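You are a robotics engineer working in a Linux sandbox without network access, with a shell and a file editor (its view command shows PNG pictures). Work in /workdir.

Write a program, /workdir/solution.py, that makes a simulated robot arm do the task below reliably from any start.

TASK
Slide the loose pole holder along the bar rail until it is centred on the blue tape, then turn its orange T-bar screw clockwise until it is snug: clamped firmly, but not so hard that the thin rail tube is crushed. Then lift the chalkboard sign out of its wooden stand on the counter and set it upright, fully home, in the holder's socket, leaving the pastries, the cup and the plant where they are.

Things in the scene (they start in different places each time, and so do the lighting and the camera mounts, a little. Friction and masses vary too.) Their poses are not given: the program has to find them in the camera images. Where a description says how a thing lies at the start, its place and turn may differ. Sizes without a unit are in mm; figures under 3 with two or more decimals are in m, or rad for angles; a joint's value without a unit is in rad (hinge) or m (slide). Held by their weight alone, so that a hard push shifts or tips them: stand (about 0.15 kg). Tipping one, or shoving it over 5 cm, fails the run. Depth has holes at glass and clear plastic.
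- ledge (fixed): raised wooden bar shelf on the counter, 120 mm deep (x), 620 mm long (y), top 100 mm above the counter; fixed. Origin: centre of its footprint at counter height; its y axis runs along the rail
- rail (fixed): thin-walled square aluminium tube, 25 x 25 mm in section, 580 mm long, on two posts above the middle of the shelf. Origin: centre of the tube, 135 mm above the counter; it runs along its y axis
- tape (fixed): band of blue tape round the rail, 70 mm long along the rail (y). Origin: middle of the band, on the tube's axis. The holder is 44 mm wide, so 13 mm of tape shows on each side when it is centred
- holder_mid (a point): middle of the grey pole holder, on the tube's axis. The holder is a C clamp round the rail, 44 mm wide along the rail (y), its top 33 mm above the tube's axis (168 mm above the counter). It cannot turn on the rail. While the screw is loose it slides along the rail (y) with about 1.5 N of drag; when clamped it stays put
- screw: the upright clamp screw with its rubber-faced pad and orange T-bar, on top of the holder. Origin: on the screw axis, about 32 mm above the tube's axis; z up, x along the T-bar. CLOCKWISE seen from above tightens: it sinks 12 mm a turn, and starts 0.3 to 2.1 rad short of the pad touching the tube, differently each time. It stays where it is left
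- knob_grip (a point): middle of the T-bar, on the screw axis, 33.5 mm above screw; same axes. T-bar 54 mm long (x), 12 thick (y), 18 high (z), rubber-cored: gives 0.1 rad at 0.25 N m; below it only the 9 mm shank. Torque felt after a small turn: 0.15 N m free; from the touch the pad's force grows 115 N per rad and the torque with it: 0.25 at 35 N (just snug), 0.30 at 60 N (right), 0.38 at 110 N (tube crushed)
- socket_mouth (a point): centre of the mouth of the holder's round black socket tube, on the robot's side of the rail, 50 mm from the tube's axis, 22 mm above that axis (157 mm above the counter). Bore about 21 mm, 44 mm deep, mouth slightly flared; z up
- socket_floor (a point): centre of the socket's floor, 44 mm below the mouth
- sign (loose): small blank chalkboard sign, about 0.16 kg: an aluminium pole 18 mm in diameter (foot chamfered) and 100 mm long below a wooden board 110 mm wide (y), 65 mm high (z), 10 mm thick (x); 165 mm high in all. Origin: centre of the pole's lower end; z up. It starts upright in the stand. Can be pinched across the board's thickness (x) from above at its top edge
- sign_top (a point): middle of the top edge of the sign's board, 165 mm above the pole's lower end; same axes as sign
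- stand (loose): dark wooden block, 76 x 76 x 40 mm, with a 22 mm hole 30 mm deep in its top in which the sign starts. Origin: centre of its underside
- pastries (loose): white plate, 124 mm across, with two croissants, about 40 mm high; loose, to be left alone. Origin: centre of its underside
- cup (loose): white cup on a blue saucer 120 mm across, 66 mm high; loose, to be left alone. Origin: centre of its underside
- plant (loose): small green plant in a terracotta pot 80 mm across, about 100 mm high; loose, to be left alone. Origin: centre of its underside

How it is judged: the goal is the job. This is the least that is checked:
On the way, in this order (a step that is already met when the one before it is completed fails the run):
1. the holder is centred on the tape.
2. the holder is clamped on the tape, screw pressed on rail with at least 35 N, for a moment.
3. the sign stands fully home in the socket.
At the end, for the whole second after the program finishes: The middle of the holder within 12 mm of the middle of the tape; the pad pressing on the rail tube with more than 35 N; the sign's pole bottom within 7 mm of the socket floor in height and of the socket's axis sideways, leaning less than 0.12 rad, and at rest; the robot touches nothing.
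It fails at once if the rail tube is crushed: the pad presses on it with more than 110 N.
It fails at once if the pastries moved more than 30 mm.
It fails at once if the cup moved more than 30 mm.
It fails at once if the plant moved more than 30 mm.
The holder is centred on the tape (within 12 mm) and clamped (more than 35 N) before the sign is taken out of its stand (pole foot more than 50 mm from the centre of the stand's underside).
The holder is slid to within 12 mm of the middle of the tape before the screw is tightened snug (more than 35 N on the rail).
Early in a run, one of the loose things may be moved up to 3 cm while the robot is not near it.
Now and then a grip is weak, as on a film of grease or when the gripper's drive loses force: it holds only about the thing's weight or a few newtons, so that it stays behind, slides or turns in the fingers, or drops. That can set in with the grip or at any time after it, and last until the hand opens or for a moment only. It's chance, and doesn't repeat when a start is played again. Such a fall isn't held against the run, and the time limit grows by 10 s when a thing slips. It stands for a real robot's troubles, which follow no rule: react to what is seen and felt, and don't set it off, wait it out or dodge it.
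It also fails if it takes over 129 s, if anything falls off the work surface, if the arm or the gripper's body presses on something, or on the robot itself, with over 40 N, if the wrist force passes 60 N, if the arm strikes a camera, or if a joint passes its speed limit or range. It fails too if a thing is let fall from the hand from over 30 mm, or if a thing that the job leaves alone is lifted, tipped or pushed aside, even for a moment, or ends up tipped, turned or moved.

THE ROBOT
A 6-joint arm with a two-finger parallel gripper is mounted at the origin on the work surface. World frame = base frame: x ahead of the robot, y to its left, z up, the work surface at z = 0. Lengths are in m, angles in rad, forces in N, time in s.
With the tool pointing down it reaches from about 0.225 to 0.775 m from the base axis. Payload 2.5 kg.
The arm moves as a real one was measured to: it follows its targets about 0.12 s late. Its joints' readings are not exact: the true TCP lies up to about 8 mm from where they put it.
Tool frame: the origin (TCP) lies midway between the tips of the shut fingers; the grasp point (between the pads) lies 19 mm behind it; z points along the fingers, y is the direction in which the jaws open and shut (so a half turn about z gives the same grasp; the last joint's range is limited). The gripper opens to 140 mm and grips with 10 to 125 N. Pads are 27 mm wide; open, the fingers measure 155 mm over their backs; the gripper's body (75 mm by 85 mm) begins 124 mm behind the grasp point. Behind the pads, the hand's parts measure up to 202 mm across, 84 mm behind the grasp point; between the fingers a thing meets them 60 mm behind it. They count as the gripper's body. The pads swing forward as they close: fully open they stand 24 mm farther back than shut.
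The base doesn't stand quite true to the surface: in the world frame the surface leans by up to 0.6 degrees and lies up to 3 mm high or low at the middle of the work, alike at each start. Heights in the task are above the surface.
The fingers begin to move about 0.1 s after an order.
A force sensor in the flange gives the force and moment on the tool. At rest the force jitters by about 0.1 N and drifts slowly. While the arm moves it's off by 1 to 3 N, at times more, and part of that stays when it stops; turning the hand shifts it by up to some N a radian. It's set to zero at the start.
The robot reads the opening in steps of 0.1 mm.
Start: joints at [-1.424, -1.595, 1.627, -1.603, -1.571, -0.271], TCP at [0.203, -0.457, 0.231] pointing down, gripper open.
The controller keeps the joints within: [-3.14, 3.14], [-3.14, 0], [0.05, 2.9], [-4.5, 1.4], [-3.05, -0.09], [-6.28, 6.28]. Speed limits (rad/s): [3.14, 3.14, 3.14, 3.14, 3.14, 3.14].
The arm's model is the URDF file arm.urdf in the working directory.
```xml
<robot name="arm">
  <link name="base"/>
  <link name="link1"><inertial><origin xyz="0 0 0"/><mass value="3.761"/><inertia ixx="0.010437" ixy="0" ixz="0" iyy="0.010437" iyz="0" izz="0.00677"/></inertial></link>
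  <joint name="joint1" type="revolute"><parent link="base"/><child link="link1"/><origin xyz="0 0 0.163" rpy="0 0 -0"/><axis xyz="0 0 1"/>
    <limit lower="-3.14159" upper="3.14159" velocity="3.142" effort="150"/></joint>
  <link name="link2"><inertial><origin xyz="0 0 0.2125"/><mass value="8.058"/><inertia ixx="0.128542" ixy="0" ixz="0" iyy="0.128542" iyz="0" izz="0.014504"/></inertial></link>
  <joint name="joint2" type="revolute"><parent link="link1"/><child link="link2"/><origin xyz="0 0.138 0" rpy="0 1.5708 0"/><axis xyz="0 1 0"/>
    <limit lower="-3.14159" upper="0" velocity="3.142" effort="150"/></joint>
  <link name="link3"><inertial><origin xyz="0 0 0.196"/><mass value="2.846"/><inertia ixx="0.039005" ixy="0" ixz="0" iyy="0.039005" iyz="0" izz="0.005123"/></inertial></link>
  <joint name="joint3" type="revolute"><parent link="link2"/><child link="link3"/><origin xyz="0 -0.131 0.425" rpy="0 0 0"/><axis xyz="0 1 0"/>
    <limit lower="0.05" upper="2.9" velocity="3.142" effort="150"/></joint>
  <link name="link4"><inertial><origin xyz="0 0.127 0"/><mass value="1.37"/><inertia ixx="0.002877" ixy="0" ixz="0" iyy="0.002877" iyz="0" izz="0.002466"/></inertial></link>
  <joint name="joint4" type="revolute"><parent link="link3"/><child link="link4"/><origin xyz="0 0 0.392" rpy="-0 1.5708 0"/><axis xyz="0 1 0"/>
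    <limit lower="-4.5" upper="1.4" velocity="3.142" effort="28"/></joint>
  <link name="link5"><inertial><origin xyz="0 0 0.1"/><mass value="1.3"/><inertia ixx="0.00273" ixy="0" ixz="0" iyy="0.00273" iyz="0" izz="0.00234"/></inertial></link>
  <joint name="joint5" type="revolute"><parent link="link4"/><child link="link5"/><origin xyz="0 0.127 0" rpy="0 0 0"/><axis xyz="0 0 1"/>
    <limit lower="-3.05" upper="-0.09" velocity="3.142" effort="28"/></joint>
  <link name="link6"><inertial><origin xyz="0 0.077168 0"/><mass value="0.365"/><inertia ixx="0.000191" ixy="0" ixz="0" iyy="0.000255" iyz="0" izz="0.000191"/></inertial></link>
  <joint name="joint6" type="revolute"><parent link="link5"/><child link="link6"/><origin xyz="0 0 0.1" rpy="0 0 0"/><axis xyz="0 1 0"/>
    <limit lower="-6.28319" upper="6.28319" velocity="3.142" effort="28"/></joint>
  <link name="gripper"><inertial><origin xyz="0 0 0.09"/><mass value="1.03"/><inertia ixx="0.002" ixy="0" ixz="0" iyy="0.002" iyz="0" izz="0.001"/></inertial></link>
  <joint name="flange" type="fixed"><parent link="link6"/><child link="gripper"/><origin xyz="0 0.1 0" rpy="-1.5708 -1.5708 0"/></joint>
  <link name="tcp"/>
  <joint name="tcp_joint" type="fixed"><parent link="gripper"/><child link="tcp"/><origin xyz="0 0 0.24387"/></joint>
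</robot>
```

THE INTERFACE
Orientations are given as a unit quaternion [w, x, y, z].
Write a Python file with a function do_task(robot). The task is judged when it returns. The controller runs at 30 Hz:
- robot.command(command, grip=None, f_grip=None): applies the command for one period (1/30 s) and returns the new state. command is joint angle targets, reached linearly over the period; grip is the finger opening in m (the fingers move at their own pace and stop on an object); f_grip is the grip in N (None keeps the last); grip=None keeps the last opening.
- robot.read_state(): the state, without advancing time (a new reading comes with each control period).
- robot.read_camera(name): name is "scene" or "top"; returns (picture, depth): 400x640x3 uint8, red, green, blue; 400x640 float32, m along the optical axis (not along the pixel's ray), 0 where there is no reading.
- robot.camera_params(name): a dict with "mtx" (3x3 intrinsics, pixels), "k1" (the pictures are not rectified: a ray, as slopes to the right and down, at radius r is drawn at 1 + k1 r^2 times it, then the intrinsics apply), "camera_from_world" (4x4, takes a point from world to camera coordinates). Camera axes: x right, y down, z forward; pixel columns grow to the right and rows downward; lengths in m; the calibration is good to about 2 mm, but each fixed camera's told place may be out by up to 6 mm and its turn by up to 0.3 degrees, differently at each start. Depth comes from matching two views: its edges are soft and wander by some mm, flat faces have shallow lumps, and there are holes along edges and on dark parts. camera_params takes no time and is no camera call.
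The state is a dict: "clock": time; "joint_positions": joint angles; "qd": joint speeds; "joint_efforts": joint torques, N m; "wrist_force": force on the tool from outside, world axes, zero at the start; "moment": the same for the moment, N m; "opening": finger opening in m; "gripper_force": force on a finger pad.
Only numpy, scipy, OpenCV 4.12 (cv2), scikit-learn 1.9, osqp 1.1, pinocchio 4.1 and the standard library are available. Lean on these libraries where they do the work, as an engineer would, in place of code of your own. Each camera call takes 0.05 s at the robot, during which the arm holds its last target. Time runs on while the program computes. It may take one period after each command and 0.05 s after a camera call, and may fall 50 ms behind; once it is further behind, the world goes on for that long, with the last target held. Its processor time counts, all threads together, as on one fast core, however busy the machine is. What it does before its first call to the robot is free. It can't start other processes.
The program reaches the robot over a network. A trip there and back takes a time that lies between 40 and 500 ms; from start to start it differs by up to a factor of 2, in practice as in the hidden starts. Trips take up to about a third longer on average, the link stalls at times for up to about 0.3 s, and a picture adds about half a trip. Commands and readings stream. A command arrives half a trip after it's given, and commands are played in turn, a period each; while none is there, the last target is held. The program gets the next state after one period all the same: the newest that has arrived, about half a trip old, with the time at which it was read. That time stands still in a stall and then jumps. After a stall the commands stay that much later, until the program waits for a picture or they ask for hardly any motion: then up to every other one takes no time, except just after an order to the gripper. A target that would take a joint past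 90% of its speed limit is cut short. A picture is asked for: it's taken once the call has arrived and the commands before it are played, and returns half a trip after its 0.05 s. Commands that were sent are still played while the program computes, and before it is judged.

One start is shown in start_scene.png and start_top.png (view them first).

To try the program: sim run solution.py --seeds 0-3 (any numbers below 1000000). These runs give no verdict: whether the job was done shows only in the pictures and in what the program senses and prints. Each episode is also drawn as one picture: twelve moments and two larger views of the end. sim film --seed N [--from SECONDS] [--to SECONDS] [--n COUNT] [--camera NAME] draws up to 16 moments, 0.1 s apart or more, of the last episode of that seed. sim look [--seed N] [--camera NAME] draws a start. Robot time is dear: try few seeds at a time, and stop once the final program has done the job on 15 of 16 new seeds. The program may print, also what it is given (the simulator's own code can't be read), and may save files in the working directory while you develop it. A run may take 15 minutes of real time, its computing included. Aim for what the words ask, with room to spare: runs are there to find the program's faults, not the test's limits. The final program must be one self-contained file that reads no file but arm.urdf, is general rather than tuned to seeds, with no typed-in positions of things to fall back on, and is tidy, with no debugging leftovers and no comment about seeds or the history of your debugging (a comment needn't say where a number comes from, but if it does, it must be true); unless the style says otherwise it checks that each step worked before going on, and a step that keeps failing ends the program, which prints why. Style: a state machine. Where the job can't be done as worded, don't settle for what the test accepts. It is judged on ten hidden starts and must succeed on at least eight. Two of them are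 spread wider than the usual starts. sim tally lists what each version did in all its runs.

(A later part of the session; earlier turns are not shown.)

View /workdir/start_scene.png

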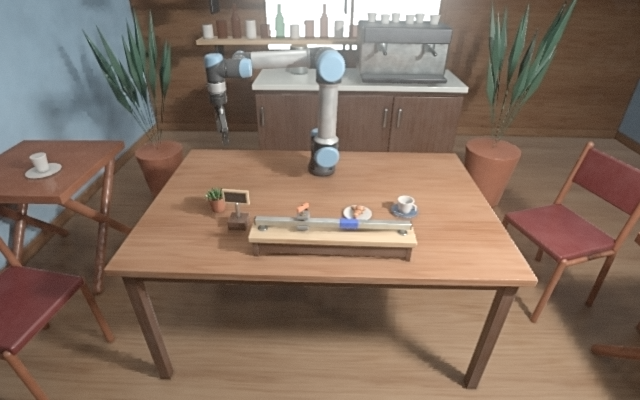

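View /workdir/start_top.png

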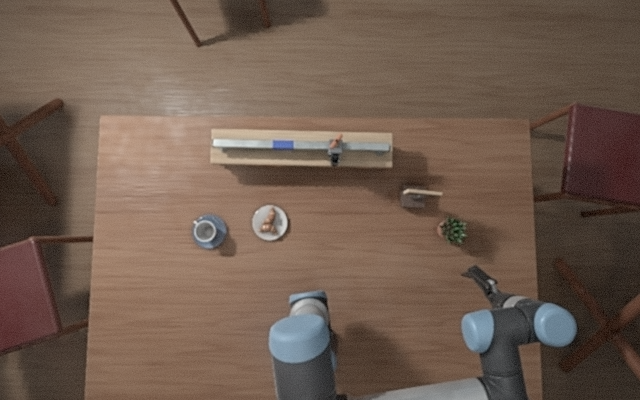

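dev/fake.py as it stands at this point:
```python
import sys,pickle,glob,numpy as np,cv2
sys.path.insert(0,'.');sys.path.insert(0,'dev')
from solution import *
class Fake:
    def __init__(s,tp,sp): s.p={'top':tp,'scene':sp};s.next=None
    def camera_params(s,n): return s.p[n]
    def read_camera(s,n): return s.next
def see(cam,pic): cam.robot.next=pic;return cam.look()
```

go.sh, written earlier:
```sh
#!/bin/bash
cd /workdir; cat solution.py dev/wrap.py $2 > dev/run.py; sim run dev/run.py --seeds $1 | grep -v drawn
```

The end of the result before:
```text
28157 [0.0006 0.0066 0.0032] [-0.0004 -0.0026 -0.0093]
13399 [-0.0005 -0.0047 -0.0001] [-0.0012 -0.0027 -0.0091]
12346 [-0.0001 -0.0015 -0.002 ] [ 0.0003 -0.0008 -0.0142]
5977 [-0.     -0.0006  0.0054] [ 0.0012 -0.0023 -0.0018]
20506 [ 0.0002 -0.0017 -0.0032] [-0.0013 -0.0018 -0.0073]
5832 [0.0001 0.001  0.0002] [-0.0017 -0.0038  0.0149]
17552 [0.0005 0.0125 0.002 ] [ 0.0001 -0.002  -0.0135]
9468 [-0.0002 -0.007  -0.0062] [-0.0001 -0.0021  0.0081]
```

```bash
cd /workdir; dev/go.sh 18-27 | grep -v "peaks\|printed\|home?"
```

```text
seed 18: ran (57.6 s, 0.06 s of it while the program computed)
     19.6 s  holder centred, 0.9 mm off
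     30.5 s  clamped after 1.39 rad: 0.396 N m, about 59 N
     42.8 s  foot seen -5.0 mm aside, -2.2 mm high, lean -0.009
     52.6 s  DBG floor -1.1 moved [ -0.   -0.  -54.3]
     55.5 s  done: the sign stands in the socket
    key 1185 to_arm [-2.5 -0.9  0. ] to_front [0.4 4.1 1.6]
seed 19: ran (54.83 s, 0.06 s of it while the program computed)
     18.4 s  holder centred, -0.3 mm off
     29.3 s  clamped after 1.67 rad: 0.389 N m, about 57 N
     40.8 s  foot seen 0.8 mm aside, -3.7 mm high, lean 0.007
     50.1 s  DBG floor -3.0 moved [ -0.    0.  -56.2]
     52.9 s  done: the sign stands in the socket
    key 12830 to_arm [-5.9 -5.1  0. ] to_front [-0.5 -4.9  9.2]
seed 20: ran (58.13 s, 0.06 s of it while the program computed)
     19.1 s  holder centred, -0.4 mm off
     31.6 s  clamped after 2.21 rad: 0.398 N m, about 59 N
     43.5 s  foot seen 3.2 mm aside, 2.8 mm high, lean 0.007
     53.3 s  DBG floor 0.0 moved [ -0.    0.  -53.1]
     56.1 s  done: the sign stands in the socket
    key 26267 to_arm [-0.9  5.3  0. ] to_front [-0.   3.3  1.6]
seed 21: ran (59.5 s, 0.06 s of it while the program computed)
     21.6 s  holder centred, 0.5 mm off
     32.3 s  clamped after 1.61 rad: 0.409 N m, about 62 N
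     45.2 s  foot seen 0.1 mm aside, -0.0 mm high, lean 0.011
     54.8 s  DBG floor -3.7 moved [ -0.1  -0.  -56.8]
     57.5 s  done: the sign stands in the socket
    key 8030 to_arm [-7.3 -4.7  0. ] to_front [-0.6 -6.5  8.6]
seed 22: ran (62.99 s, 0.05 s of it while the program computed)
     20.4 s  holder centred, -0.3 mm off
     32.9 s  clamped after 2.02 rad: 0.403 N m, about 61 N
     45.3 s  foot seen -1.5 mm aside, -2.2 mm high, lean -0.004
     57.4 s  DBG floor -1.7 moved [ -0.1   0.4 -54.9]
     60.7 s  done: the sign stands in the socket
    key 14269 to_arm [-1.6  4.1  0. ] to_front [-0.2  6.8  7.9]
seed 23: ran (62.71 s, 0.05 s of it while the program computed)
     20.7 s  holder centred, -0.1 mm off
     33.5 s  clamped after 2.13 rad: 0.430 N m, about 67 N
     45.3 s  foot seen 3.5 mm aside, -0.5 mm high, lean 0.025
     57.1 s  DBG floor -2.3 moved [ -0.    0.4 -55.5]
     60.3 s  done: the sign stands in the socket
    key 16395 to_arm [-2.1  6.8  0. ] to_front [0.9 8.8 7. ]
seed 24: ran (65.72 s, 0.06 s of it while the program computed)
     21.0 s  holder centred, -0.6 mm off
     32.8 s  clamped after 1.63 rad: 0.385 N m, about 56 N
     45.6 s  foot seen 1.8 mm aside, -1.0 mm high, lean 0.002
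     59.7 s  DBG floor -4.0 moved [ -0.    0.  -56.9]
     63.3 s  done: the sign stands in the socket
    key 9063 to_arm [ 3.8 -7.   0. ] to_front [ 0.  -7.8  4.4]
seed 25: ran (64.57 s, 0.07 s of it while the program computed)
     20.1 s  holder centred, -0.2 mm off
     29.4 s  clamped after 1.02 rad: 0.375 N m, about 54 N
     39.3 s  carry: the sign is no longer in the hand; going to find_sign
     50.1 s  foot seen -1.4 mm aside, -1.0 mm high, lean -0.002
     59.7 s  DBG floor -0.8 moved [  0.1  -0.1 -54. ]
     62.5 s  done: the sign stands in the socket
    key 5319 to_arm [3.5 1.6 0. ] to_front [ 0.   0.3 -1.5]
seed 26: ran (57.78 s, 0.05 s of it while the program computed)
     18.8 s  holder centred, -0.4 mm off
     31.0 s  clamped after 1.85 rad: 0.413 N m, about 63 N
     43.5 s  foot seen -6.4 mm aside, -1.8 mm high, lean -0.015
     52.7 s  DBG floor -1.0 moved [ -0.   -0.2 -54.1]
     55.8 s  done: the sign stands in the socket
    key 4560 to_arm [5.8 0.9 0. ] to_front [-0.2  3.4 -2.6]
seed 27: ran (75.68 s, 0.05 s of it while the program computed)
     21.4 s  holder centred, -0.5 mm off
     35.6 s  clamped after 2.33 rad: 0.383 N m, about 56 N
     44.1 s  pick_sign: no firm grip on the board; going to find_sign
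     56.7 s  foot seen -7.9 mm aside, -0.9 mm high, lean -0.016
     69.8 s  DBG floor -0.8 moved [ -0.1  -0.1 -53.9]
     73.3 s  done: the sign stands in the socket
    key 5960 to_arm [-6.6  4.4  0. ] to_front [0.3 6.5 6. ]
10 run
```

```bash
cd /workdir; python3 dev/plot.py data/r_5319.pkl dev/t.png 34 52; python3 dev/plot.py data/r_5960.pkl dev/s.png 40 58; python3 - <<'E'
import pickle,glob,numpy as np
for f in sorted(glob.glob('data/r_*.pkl')):
    L=pickle.load(open(f,'rb'))['log']
    held=(L[:,18]==0)&(L[:,16]<.035);e=np.flatnonzero(np.diff(np.r_[0,held,0]))
    print(f[7:-4].ljust(6),' | '.join('%.1f/%.1f %.0f..%.0f'%(L[a+18:b,16].min()*1e3,L[a+18:b,16].max()*1e3,L[a+18:b,17].min(),L[a+18:b,17].max()) for a,b in zip(e[::2],e[1::2]) if b-a>20),' F',np.linalg.norm(L[:,10:13],axis=1).max().round())
E
```

View /workdir/dev/t.png

View /workdir/dev/s.png

```text
1185   24.5/27.6 9..10 | 11.4/11.4 10..11 | 9.7/9.7 40..41 | 9.3/9.3 24..26  F 25.0
12346  24.5/25.5 9..10 | 11.4/11.4 10..11 | 9.7/9.7 40..41 | 9.3/9.3 24..25  F 21.0
12830  24.5/32.5 9..10 | 11.4/11.4 10..11 | 9.7/9.9 40..41 | 9.3/9.3 24..25  F 24.0
13399  24.5/27.5 10..11 | 10.3/11.4 11..32 | 9.9/9.9 40..41 | 9.3/9.3 24..29  F 33.0
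14269  24.5/24.6 9..10 | 11.4/11.4 10..11 | 9.9/9.9 41..41 | 9.3/9.3 24..26  F 22.0
16395  24.5/27.2 9..10 | 11.4/11.4 10..11 | 9.7/9.7 40..41 | 9.3/9.3 24..25  F 23.0
17552  24.5/24.5 11..11 | 11.4/11.4 10..11 | 9.7/9.7 40..41 | 9.3/9.3 24..25  F 19.0
20506  24.3/24.5 11..11 | 11.4/11.4 10..11 | 9.9/9.9 41..41 | 9.2/9.2 25..26  F 21.0
26267  24.5/24.5 10..10 | 11.4/11.4 10..11 | 9.9/9.9 41..41 | 9.3/9.3 24..25  F 23.0
28157  24.5/27.3 9..10 | 10.3/11.4 11..33 | 9.9/9.9 41..41 | 9.3/9.3 24..28  F 28.0
4560   24.5/28.9 10..11 | 11.4/11.4 10..11 | 9.9/9.9 40..41 | 9.3/9.3 25..26  F 24.0
5319   24.5/25.3 10..10 | 9.7/9.7 41..41 | 0.0/9.6 0..25 | 9.3/9.3 24..25  F 23.0
5832   24.5/24.5 10..11 | 11.4/11.4 10..11 | 9.7/9.7 40..41 | 9.3/9.3 24..26  F 21.0
5960   24.5/24.5 10..10 | 11.4/11.4 10..11 | 9.7/9.9 40..41 | 9.3/9.9 6..25 | 9.3/9.7 11..25  F 28.0
5977   24.5/30.9 9..10 | 11.6/11.6 10..10 | 9.7/9.7 40..40 | 9.3/9.3 25..26  F 22.0
8030   24.5/24.5 10..10 | 11.4/11.4 10..11 | 9.7/9.7 40..41 | 9.3/9.3 24..26  F 27.0
9063   24.5/25.3 10..10 | 11.4/11.4 10..11 | 9.7/9.9 40..41 | 9.3/9.3 24..25  F 22.0
9468   24.5/25.5 10..10 | 11.4/11.4 10..11 | 9.7/9.7 40..41 | 9.3/9.3 24..25  F 22.0
```

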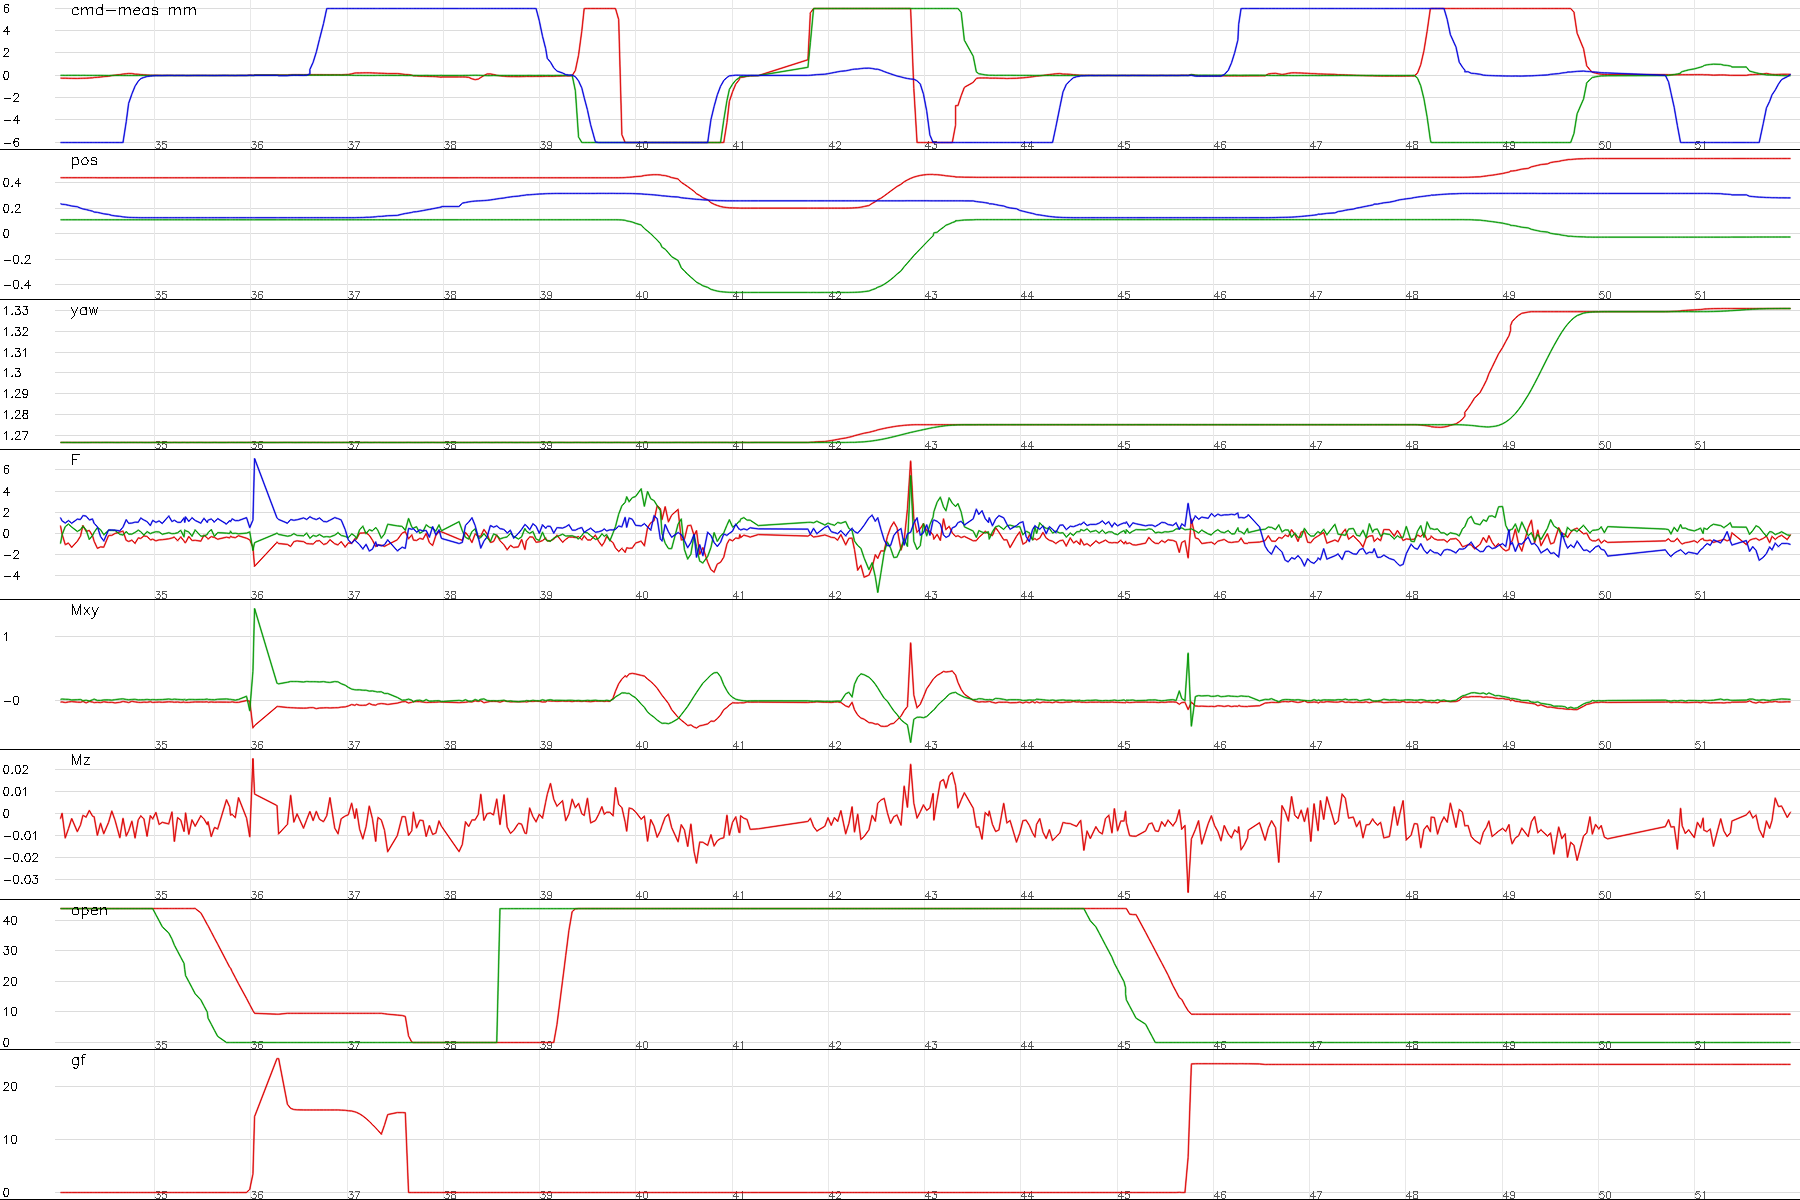

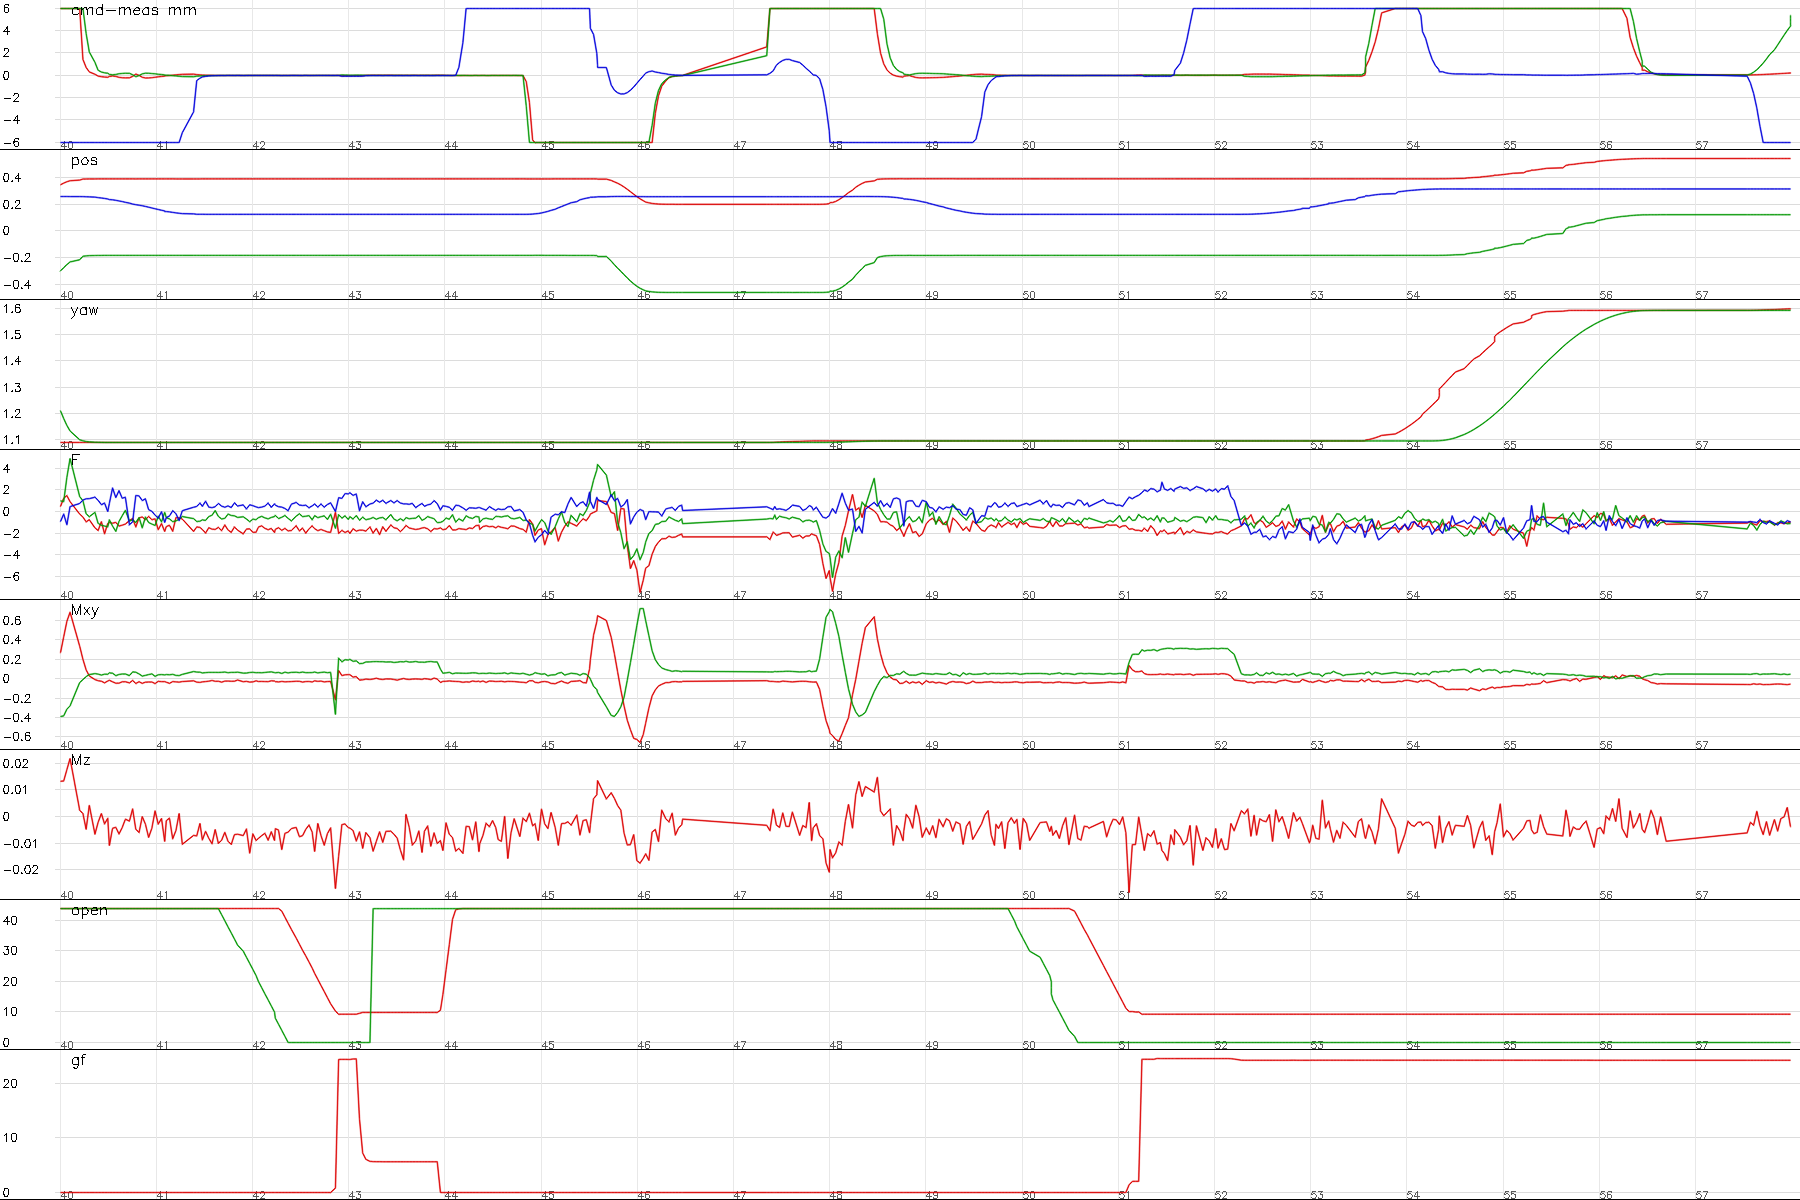

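```bash
cd /workdir; cat > dev/drop.py <<'E'
def _setup(job):
    job.dropped=None;job.frac=(abs(job.top.eye[1])*1e5)%1
def _tamper(s,g,f):
    j=s.job
    if j.held is None: return g,f
    if j.dropped is None:
        p=j.sign_pose().translation;a=j.sign[0]+j.to_arm;b=j.socket(0)+j.to_arm
        if p[2]>.19 and np.linalg.norm((p-a)[:2])>=j.frac*.9*np.linalg.norm((b-a)[:2]): j.dropped=len(s.log);print('DROP at',p.round(3),round(j.frac,2))
    if j.dropped is not None and len(s.log)<j.dropped+8: return .0115,f
    return g,f
E
dev/go.sh 18-22 dev/drop.py | grep -v "printed\|home?\|find_sign: the"; cat > dev/p5.py <<'E'
from fake import *
R=[]
for key in sys.argv[1:]:
    d=pickle.load(open('data/r_%s.pkl'%key,'rb'));r=Fake(d['top'],d['scene']);T=Camera(r,'top')
    tp=[p[2] for p in d['pics'] if p[0]=='top'];v=see(T,tp[min(3,len(tp)-1)])
    c=cv2.applyColorMap(np.clip((np.nan_to_num(v.cloud[...,2],nan=-1)+.01)/.18*255,0,255).astype(np.uint8),cv2.COLORMAP_TURBO)
    R.append(np.hstack([v.image[120:290,160:480,::-1].astype(np.uint8),c[120:290,160:480]]))
cv2.imwrite('dev/t.png',cv2.resize(np.vstack(R),None,fx=2.2,fy=2.2,interpolation=cv2.INTER_CUBIC))
E
python3 dev/p5.py 1185 12830 26267 8030 14269
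```

View /workdir/dev/t.png

```text
seed 18: ran (58.88 s, 0.07 s of it while the program computed)
  peaks (forces smoothed over 0.04 s; joint_speed as a share of its limit): {'wrist_N': 24.11, 'joint_speed': 0.62}
     19.6 s  holder centred, 0.5 mm off
     29.9 s  clamped after 1.39 rad: 0.384 N m, about 56 N
    DROP at [0.385 0.245 0.2  ] 0.17
     42.6 s  align: the sign is no longer in the hand; going to find_sign
     50.8 s  pick_sign: no firm grip on the board; going to find_sign
     56.8 s  STOPPED: find_sign keeps failing: the sign is not seen
    key 1185 to_arm [-2.7 -0.7  0. ] to_front [0.4 4.2 1.7]
seed 19: ran (74.53 s, 0.06 s of it while the program computed)
  peaks (forces smoothed over 0.04 s; joint_speed as a share of its limit): {'wrist_N': 23.83, 'joint_speed': 0.63}
     18.4 s  holder centred, -0.3 mm off
     29.3 s  clamped after 1.67 rad: 0.389 N m, about 57 N
    DROP at [0.534 0.132 0.2  ] 0.26
     41.5 s  align: the sign is no longer in the hand; going to find_sign
     50.6 s  pick_sign: no firm grip on the board; going to find_sign
     58.0 s  pick_sign: no firm grip on the board; going to find_sign
     65.4 s  pick_sign: no firm grip on the board; going to find_sign
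     72.9 s  STOPPED: pick_sign keeps failing: no firm grip on the board
    key 12830 to_arm [-5.9 -5.1  0. ] to_front [-0.5 -4.9  9.2]
seed 20: ran (66.8 s, 0.06 s of it while the program computed)
  peaks (forces smoothed over 0.04 s; joint_speed as a share of its limit): {'wrist_N': 16.36, 'joint_speed': 0.62}
     19.1 s  holder centred, -0.4 mm off
     31.6 s  clamped after 2.21 rad: 0.398 N m, about 59 N
    DROP at [ 0.576 -0.077  0.2  ] 0.81
     44.2 s  align: the sign is no longer in the hand; going to find_sign
     52.5 s  pick_sign: no firm grip on the board; going to find_sign
     62.5 s  pick_sign: no firm grip on the board; going to find_sign
     64.8 s  STOPPED: find_sign keeps failing: the sign is not seen
    key 26267 to_arm [-0.9  5.3  0. ] to_front [-0.   3.3  1.6]
seed 21: ran (53.26 s, 0.06 s of it while the program computed)
  peaks (forces smoothed over 0.04 s; joint_speed as a share of its limit): {'wrist_N': 25.51, 'joint_speed': 0.62}
     21.6 s  holder centred, 0.5 mm off
     32.3 s  clamped after 1.61 rad: 0.409 N m, about 62 N
    DROP at [ 0.394 -0.059  0.2  ] 0.53
     45.8 s  align: the sign is no longer in the hand; going to find_sign
     51.4 s  STOPPED: find_sign keeps failing: the sign is not seen
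    key 8030 to_arm [-7.3 -4.7  0. ] to_front [-0.6 -6.5  8.6]
seed 22: ran (55.3 s, 0.06 s of it while the program computed)
  peaks (forces smoothed over 0.04 s; joint_speed as a share of its limit): {'wrist_N': 21.81, 'joint_speed': 0.62}
     20.4 s  holder centred, -0.2 mm off
     33.3 s  clamped after 2.06 rad: 0.399 N m, about 60 N
    DROP at [0.451 0.173 0.2  ] 0.13
     46.6 s  align: the sign is no longer in the hand; going to find_sign
     53.0 s  STOPPED: find_sign keeps failing: the sign is not seen
    key 14269 to_arm [-1.6  4.1  0. ] to_front [-0.2  6.8  7.8]
5 run
```

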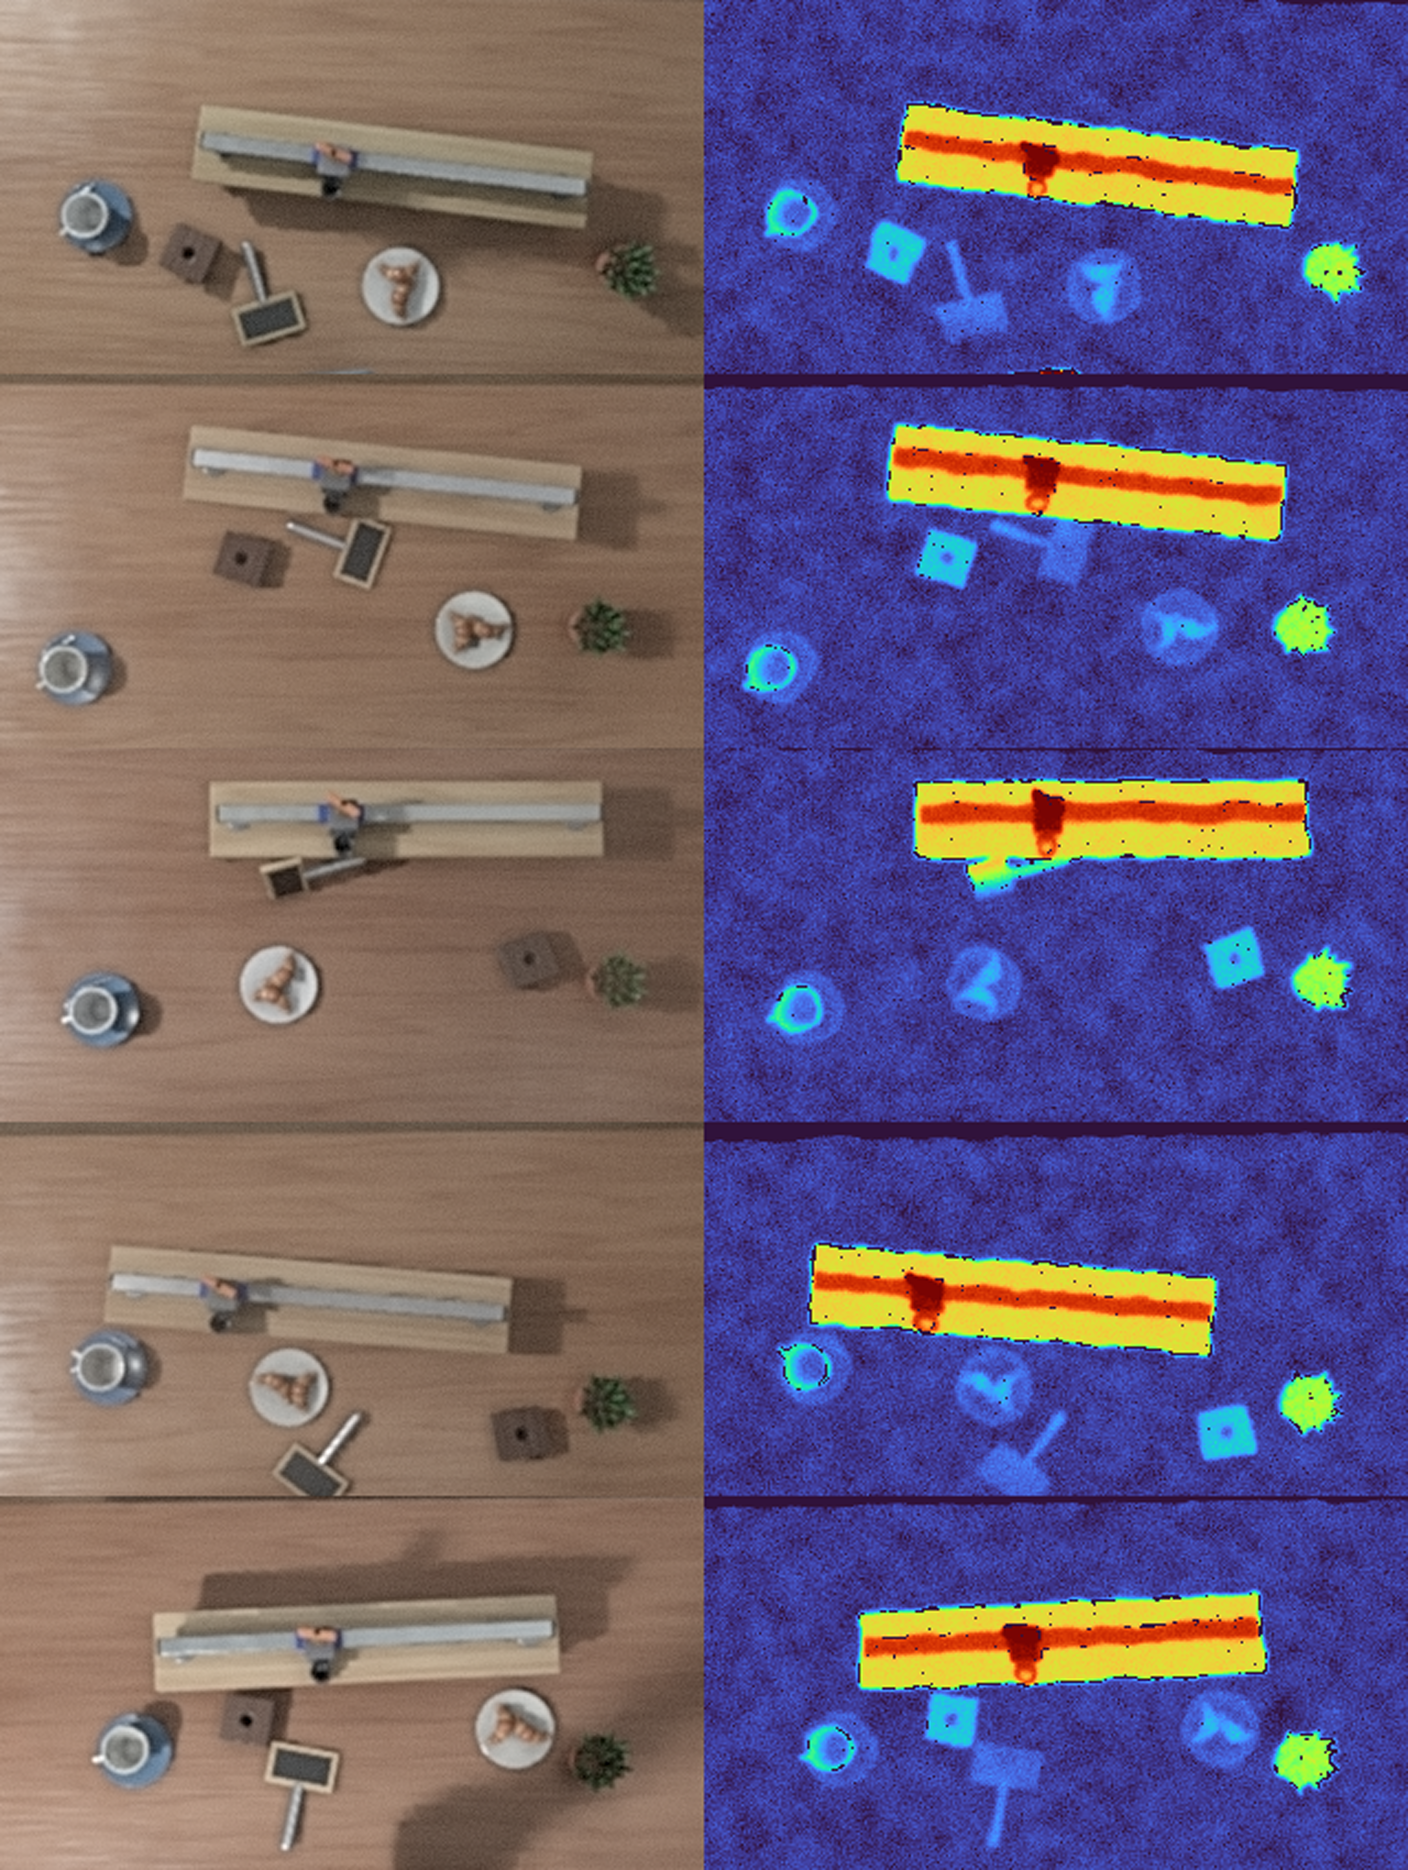

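```bash
cd /workdir; cat > dev/p6.py <<'E'
from fake import *
for key in sys.argv[1:]:
    d=pickle.load(open('data/r_%s.pkl'%key,'rb'));r=Fake(d['top'],d['scene']);T=Camera(r,'top')
    tp=[p[2] for p in d['pics'] if p[0]=='top'];rail=find_rail(T,see(T,tp[0]))
    print(key,[ (lambda s:s and s[0][:2].round(3).tolist())(find_standing_sign(T,see(T,p),rail)) for p in tp])
E
python3 dev/p6.py 1185 12830 26267 8030 14269; sim tally | tail -3
```

```text
1185 [[0.371, 0.284], [0.371, 0.284], [0.371, 0.284], [0.207, 0.004], None, None, None, None]
12830 [[0.199, 0.019], [0.52, 0.176], [0.521, 0.177], None, [0.199, 0.004], [0.201, 0.023], [0.193, 0.058], [0.202, 0.017]]
26267 [[0.453, -0.309], [0.453, -0.309], [0.453, -0.31], None, [0.198, 0.001], None, None, [0.194, 0.026], None]
8030 [[0.315, -0.279], [0.315, -0.277], [0.315, -0.278], None, None, None, None]
14269 [[0.446, 0.185], [0.446, 0.185], [0.445, 0.184], None, None, None, None]
version 8, dev/run.py: 10 runs, on seeds 18-27; peak wrist force 26 N, highest fall 0 mm, largest shift of a thing to be left alone 5 mm
version 9, dev/run.py: 5 runs, on seeds 18-22; peak wrist force 26 N, highest fall 172 mm, largest shift of a thing to be left alone 1 mm
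The program as it stands hasn't run.
```

```bash
cd /workdir; sim tally; cat > dev/p7.py <<'E'
from fake import *
R=[]
for key in sys.argv[1:]:
    d=pickle.load(open('data/r_%s.pkl'%key,'rb'))
    sp=[p[2][0][160:270,180:460,::-1].astype(float) for p in d['pics'] if p[0]=='scene']
    R.append(np.hstack([sp[-1],128+2*(sp[-1]-sp[0])]))
cv2.imwrite('dev/t.png',cv2.resize(np.vstack(R).clip(0,255).astype(np.uint8),None,fx=3,fy=3,interpolation=cv2.INTER_CUBIC))
E
python3 dev/p7.py 16395 9063 5319 4560 5960
```

View /workdir/dev/t.png

```text
version 1, dev/grab.py: 4 runs, on seeds 0-3; peak wrist force 0 N, highest fall 0 mm, largest shift of a thing to be left alone 0 mm
version 2, dev/e1.py: 2 runs, on seeds 0-1; peak wrist force 44 N, highest fall 0 mm, largest shift of a thing to be left alone 0 mm
version 3, dev/e2.py: 2 runs, on seeds 1-2; peak wrist force 60 N, highest fall 0 mm, largest shift of a thing to be left alone 0 mm
version 4, dev/e3.py: 1 runs, on seeds 1; peak wrist force 25 N, highest fall 0 mm, largest shift of a thing to be left alone 0 mm
version 5, dev/e4.py: 1 runs, on seeds 1; peak wrist force 25 N, highest fall 0 mm, largest shift of a thing to be left alone 0 mm
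version 6, dev/run.py: 3 runs, on seeds 10-12; peak wrist force 33 N, highest fall 0 mm, largest shift of a thing to be left alone 2 mm
version 7, dev/run.py: 6 runs, on seeds 12-17; peak wrist force 23 N, highest fall 0 mm, largest shift of a thing to be left alone 2 mm
version 8, dev/run.py: 10 runs, on seeds 18-27; peak wrist force 26 N, highest fall 0 mm, largest shift of a thing to be left alone 5 mm
version 9, dev/run.py: 5 runs, on seeds 18-22; peak wrist force 26 N, highest fall 172 mm, largest shift of a thing to be left alone 1 mm
The program as it stands hasn't run.
```

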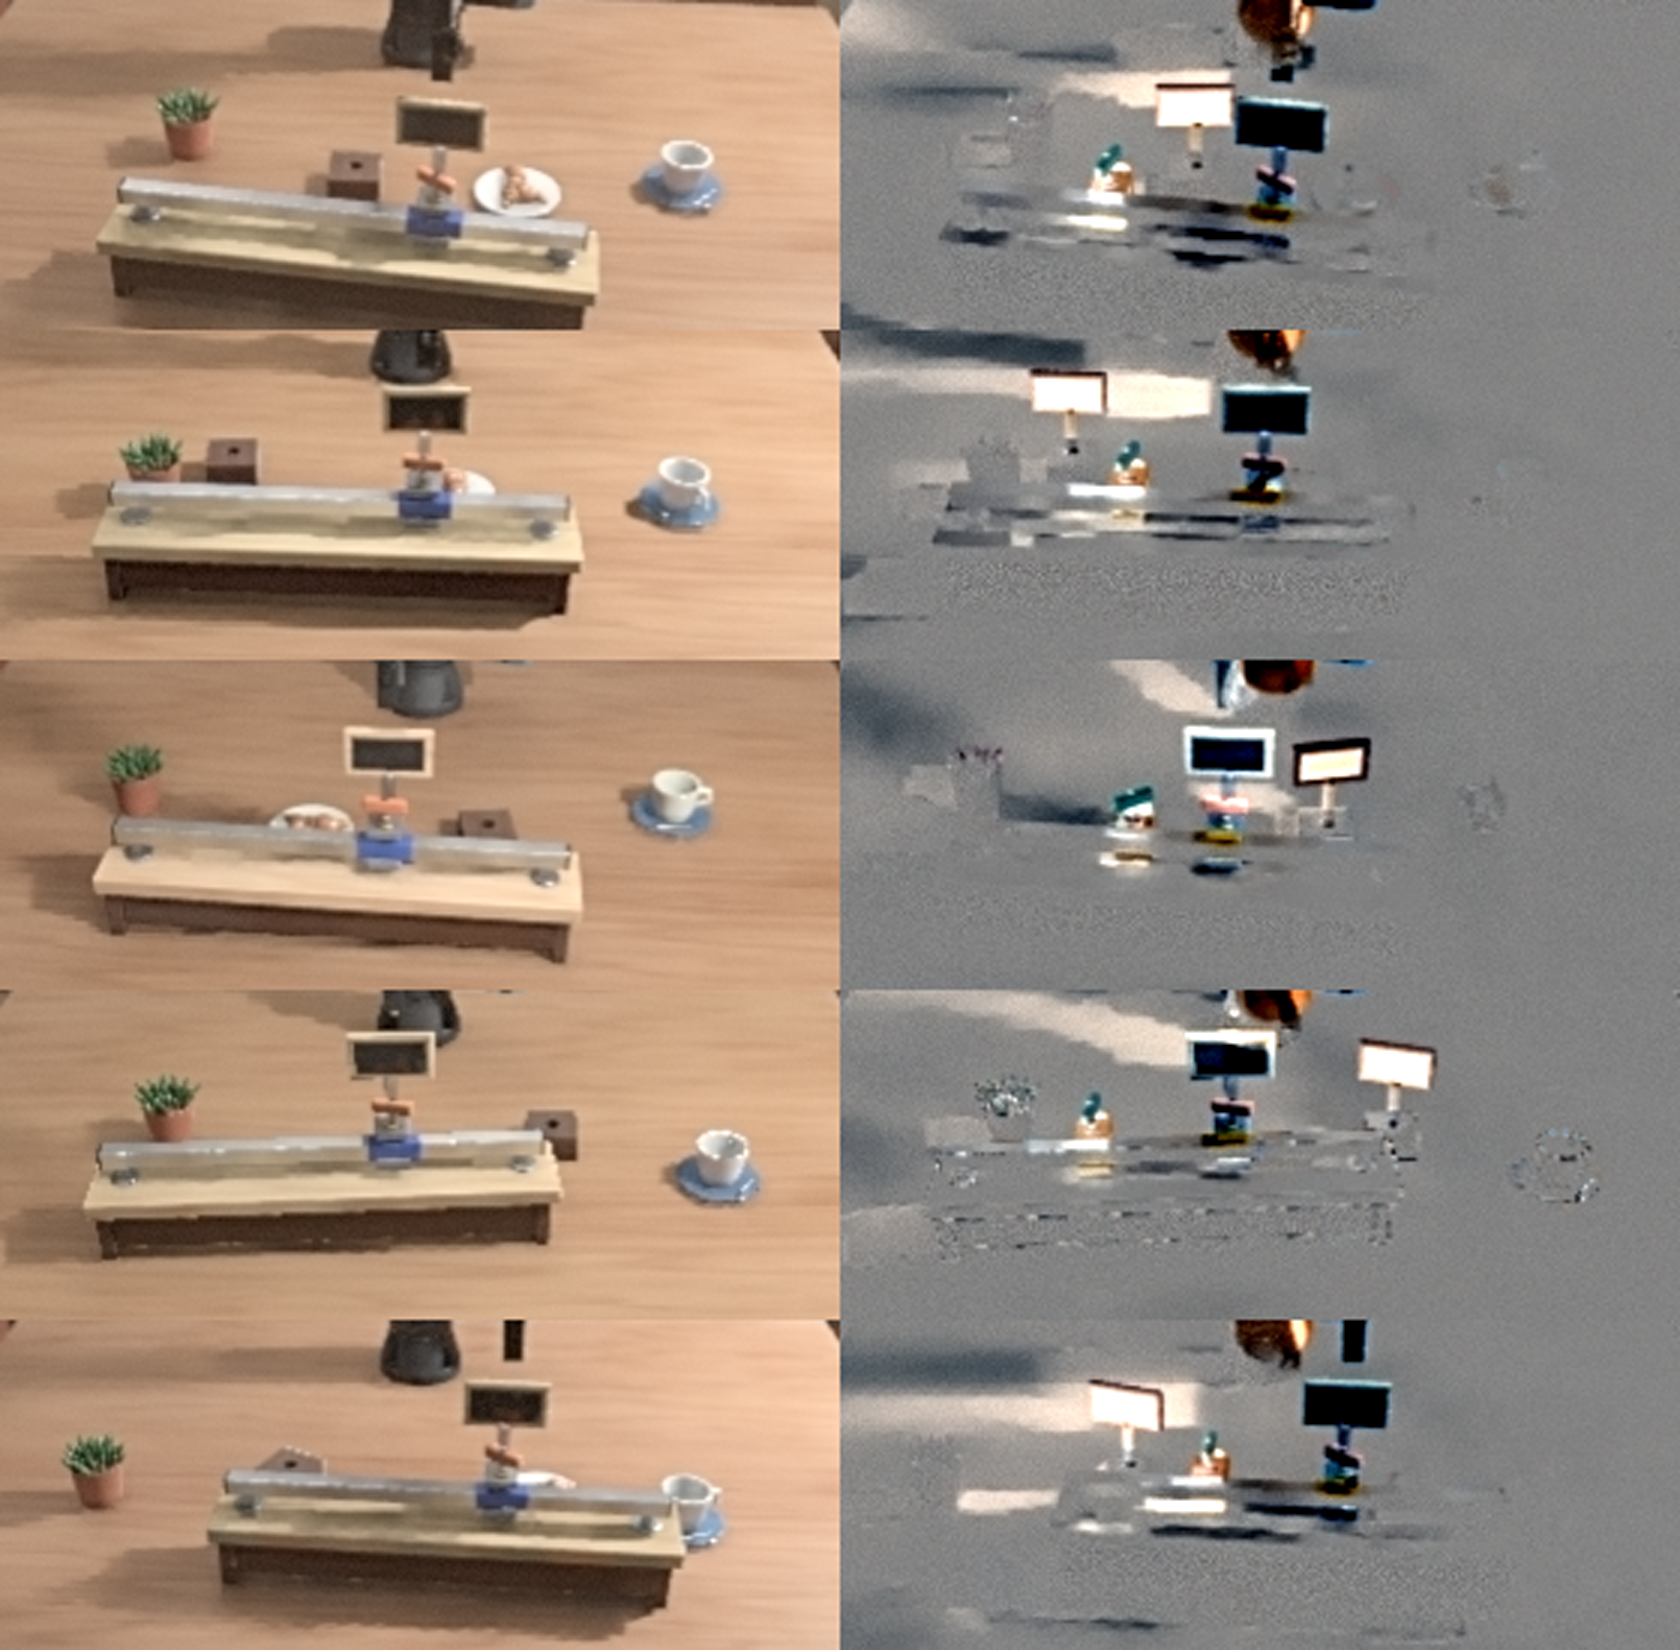

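```bash
cd /workdir; python3 - <<'E'
import pickle,glob,numpy as np
np.set_printoptions(linewidth=220,suppress=True)
for f in sorted(glob.glob('data/r_*.pkl'))[:20]:
    L=pickle.load(open(f,'rb'))['log'];L=L[np.r_[True,np.diff(L[:,0])>0]]
    i=np.flatnonzero((L[:,8]<.135)&(L[:,16]<.0105)&(L[:,0]>30))[0]
    d=L[i-12:i+1,13:15]-L[i-24:i-12,13:15].mean(0)
    print(f[7:-4].ljust(6),' '.join('%.0f:%3.0f'%(o*1e3,1e3*np.hypot(*m)) for o,m in zip(L[i-12:i+1,16],d)),' after %.0f'%(1e3*np.hypot(*(L[i+6:i+12,13:15].mean(0)-L[i-24:i-12,13:15].mean(0)))))
E
```

```text
1185   35:  6 33:  2 31:  7 29:  3 27:  6 25:  5 25: 10 24:  3 22:  8 20:  4 18:  2 11: 20 10:211  after 118
12346  32:  5 30:  1 28:  7 26:  5 24:  5 22:  4 20:  3 19:  4 18:  5 16:  5 14:  5 12: 14 10:341  after 207
12830  34:  5 32:  5 30:  8 25:  6 23:  5 22:  7 21:  5 19:  3 17:  2 15:  4 13:  7 11:  9 9:1151  after 160
13399  34:  2 32: 11 30:  6 28:  4 25:  7 23:  6 21:  5 19: 11 17:  3 15:  7 13: 27 11:209 10:841  after 470
14269  35: 10 33:  9 31:  8 29:  1 28:  9 26:  8 24:  3 22:  6 20:  4 16:  2 14:  3 12:  5 10:223  after 84
16395  22:  1 22: 11 22:  2 22:  2 22:  3 21:  2 21:  5 19:  9 17:  2 15:  6 13:  5 11:  0 9:1335  after 280
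17552  31:  7 29:  6 27:  5 26:  8 26:  9 22:  4 20:  6 18:  9 16:  3 15:  6 13:362 11:264 9:652  after 72
20506  31:  5 29:  2 27:  5 25:  3 23:  5 23: 11 22:  5 20:  2 18:  4 16: 49 14:  7 11:626 10:381  after 179
26267  30:  3 29:  8 27:  6 25:  3 23:  7 21:  3 19:  5 17: 12 15:  1 14:  3 13:  8 11: 54 9:132  after 117
28157  37:  2 35:  2 29:  7 26:  4 24:  6 22:  4 21:  5 19:  2 17:379 15: 22 13:  8 11:567 9:1059  after 64
4560   33:  5 31:  9 30: 13 29:  8 28:  6 26:  7 24:  6 21:  3 19:  6 17:  7 14: 44 12:  3 10:271  after 610
5319   38:  2 36:  3 34:  4 32:  4 27:  8 25:  3 24:  2 23:  5 21: 11 19:  3 14: 56 12:176 10:594  after 291
5832   36:  7 34: 12 33:  6 31:  6 30:  3 24:  4 22:  6 19:  1 17:443 15:  2 14:  4 12: 21 10:694  after 72
5960   34:  3 32:  2 30:  7 28:  1 26:  1 24:  4 23:  8 21:  4 19:  4 17:  5 15:  2 13:  3 10:469  after 110
5977   33:  5 31:  5 29:  2 27:  2 22: 10 21:  7 19:  2 17:  6 16:  8 16:  7 14: 93 12:  5 10:254  after 377
8030   29:  4 27:  8 25:  8 24:  1 22:  5 20:  5 18:  8 16:  8 15:  3 13:226 12:  6 12: 23 10:265  after 84
9063   34:  9 33: 10 31:  2 29:  3 27:  4 25:  2 23:  8 22:  4 18:  6 16:  2 14:  4 12:  3 10:297  after 171
9468   39:  5 38:  7 37:  8 36:  5 34:  2 32:  3 30:  8 26:  4 24:  4 15:  8 13:  9 12:  1 10:177  after 264
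```

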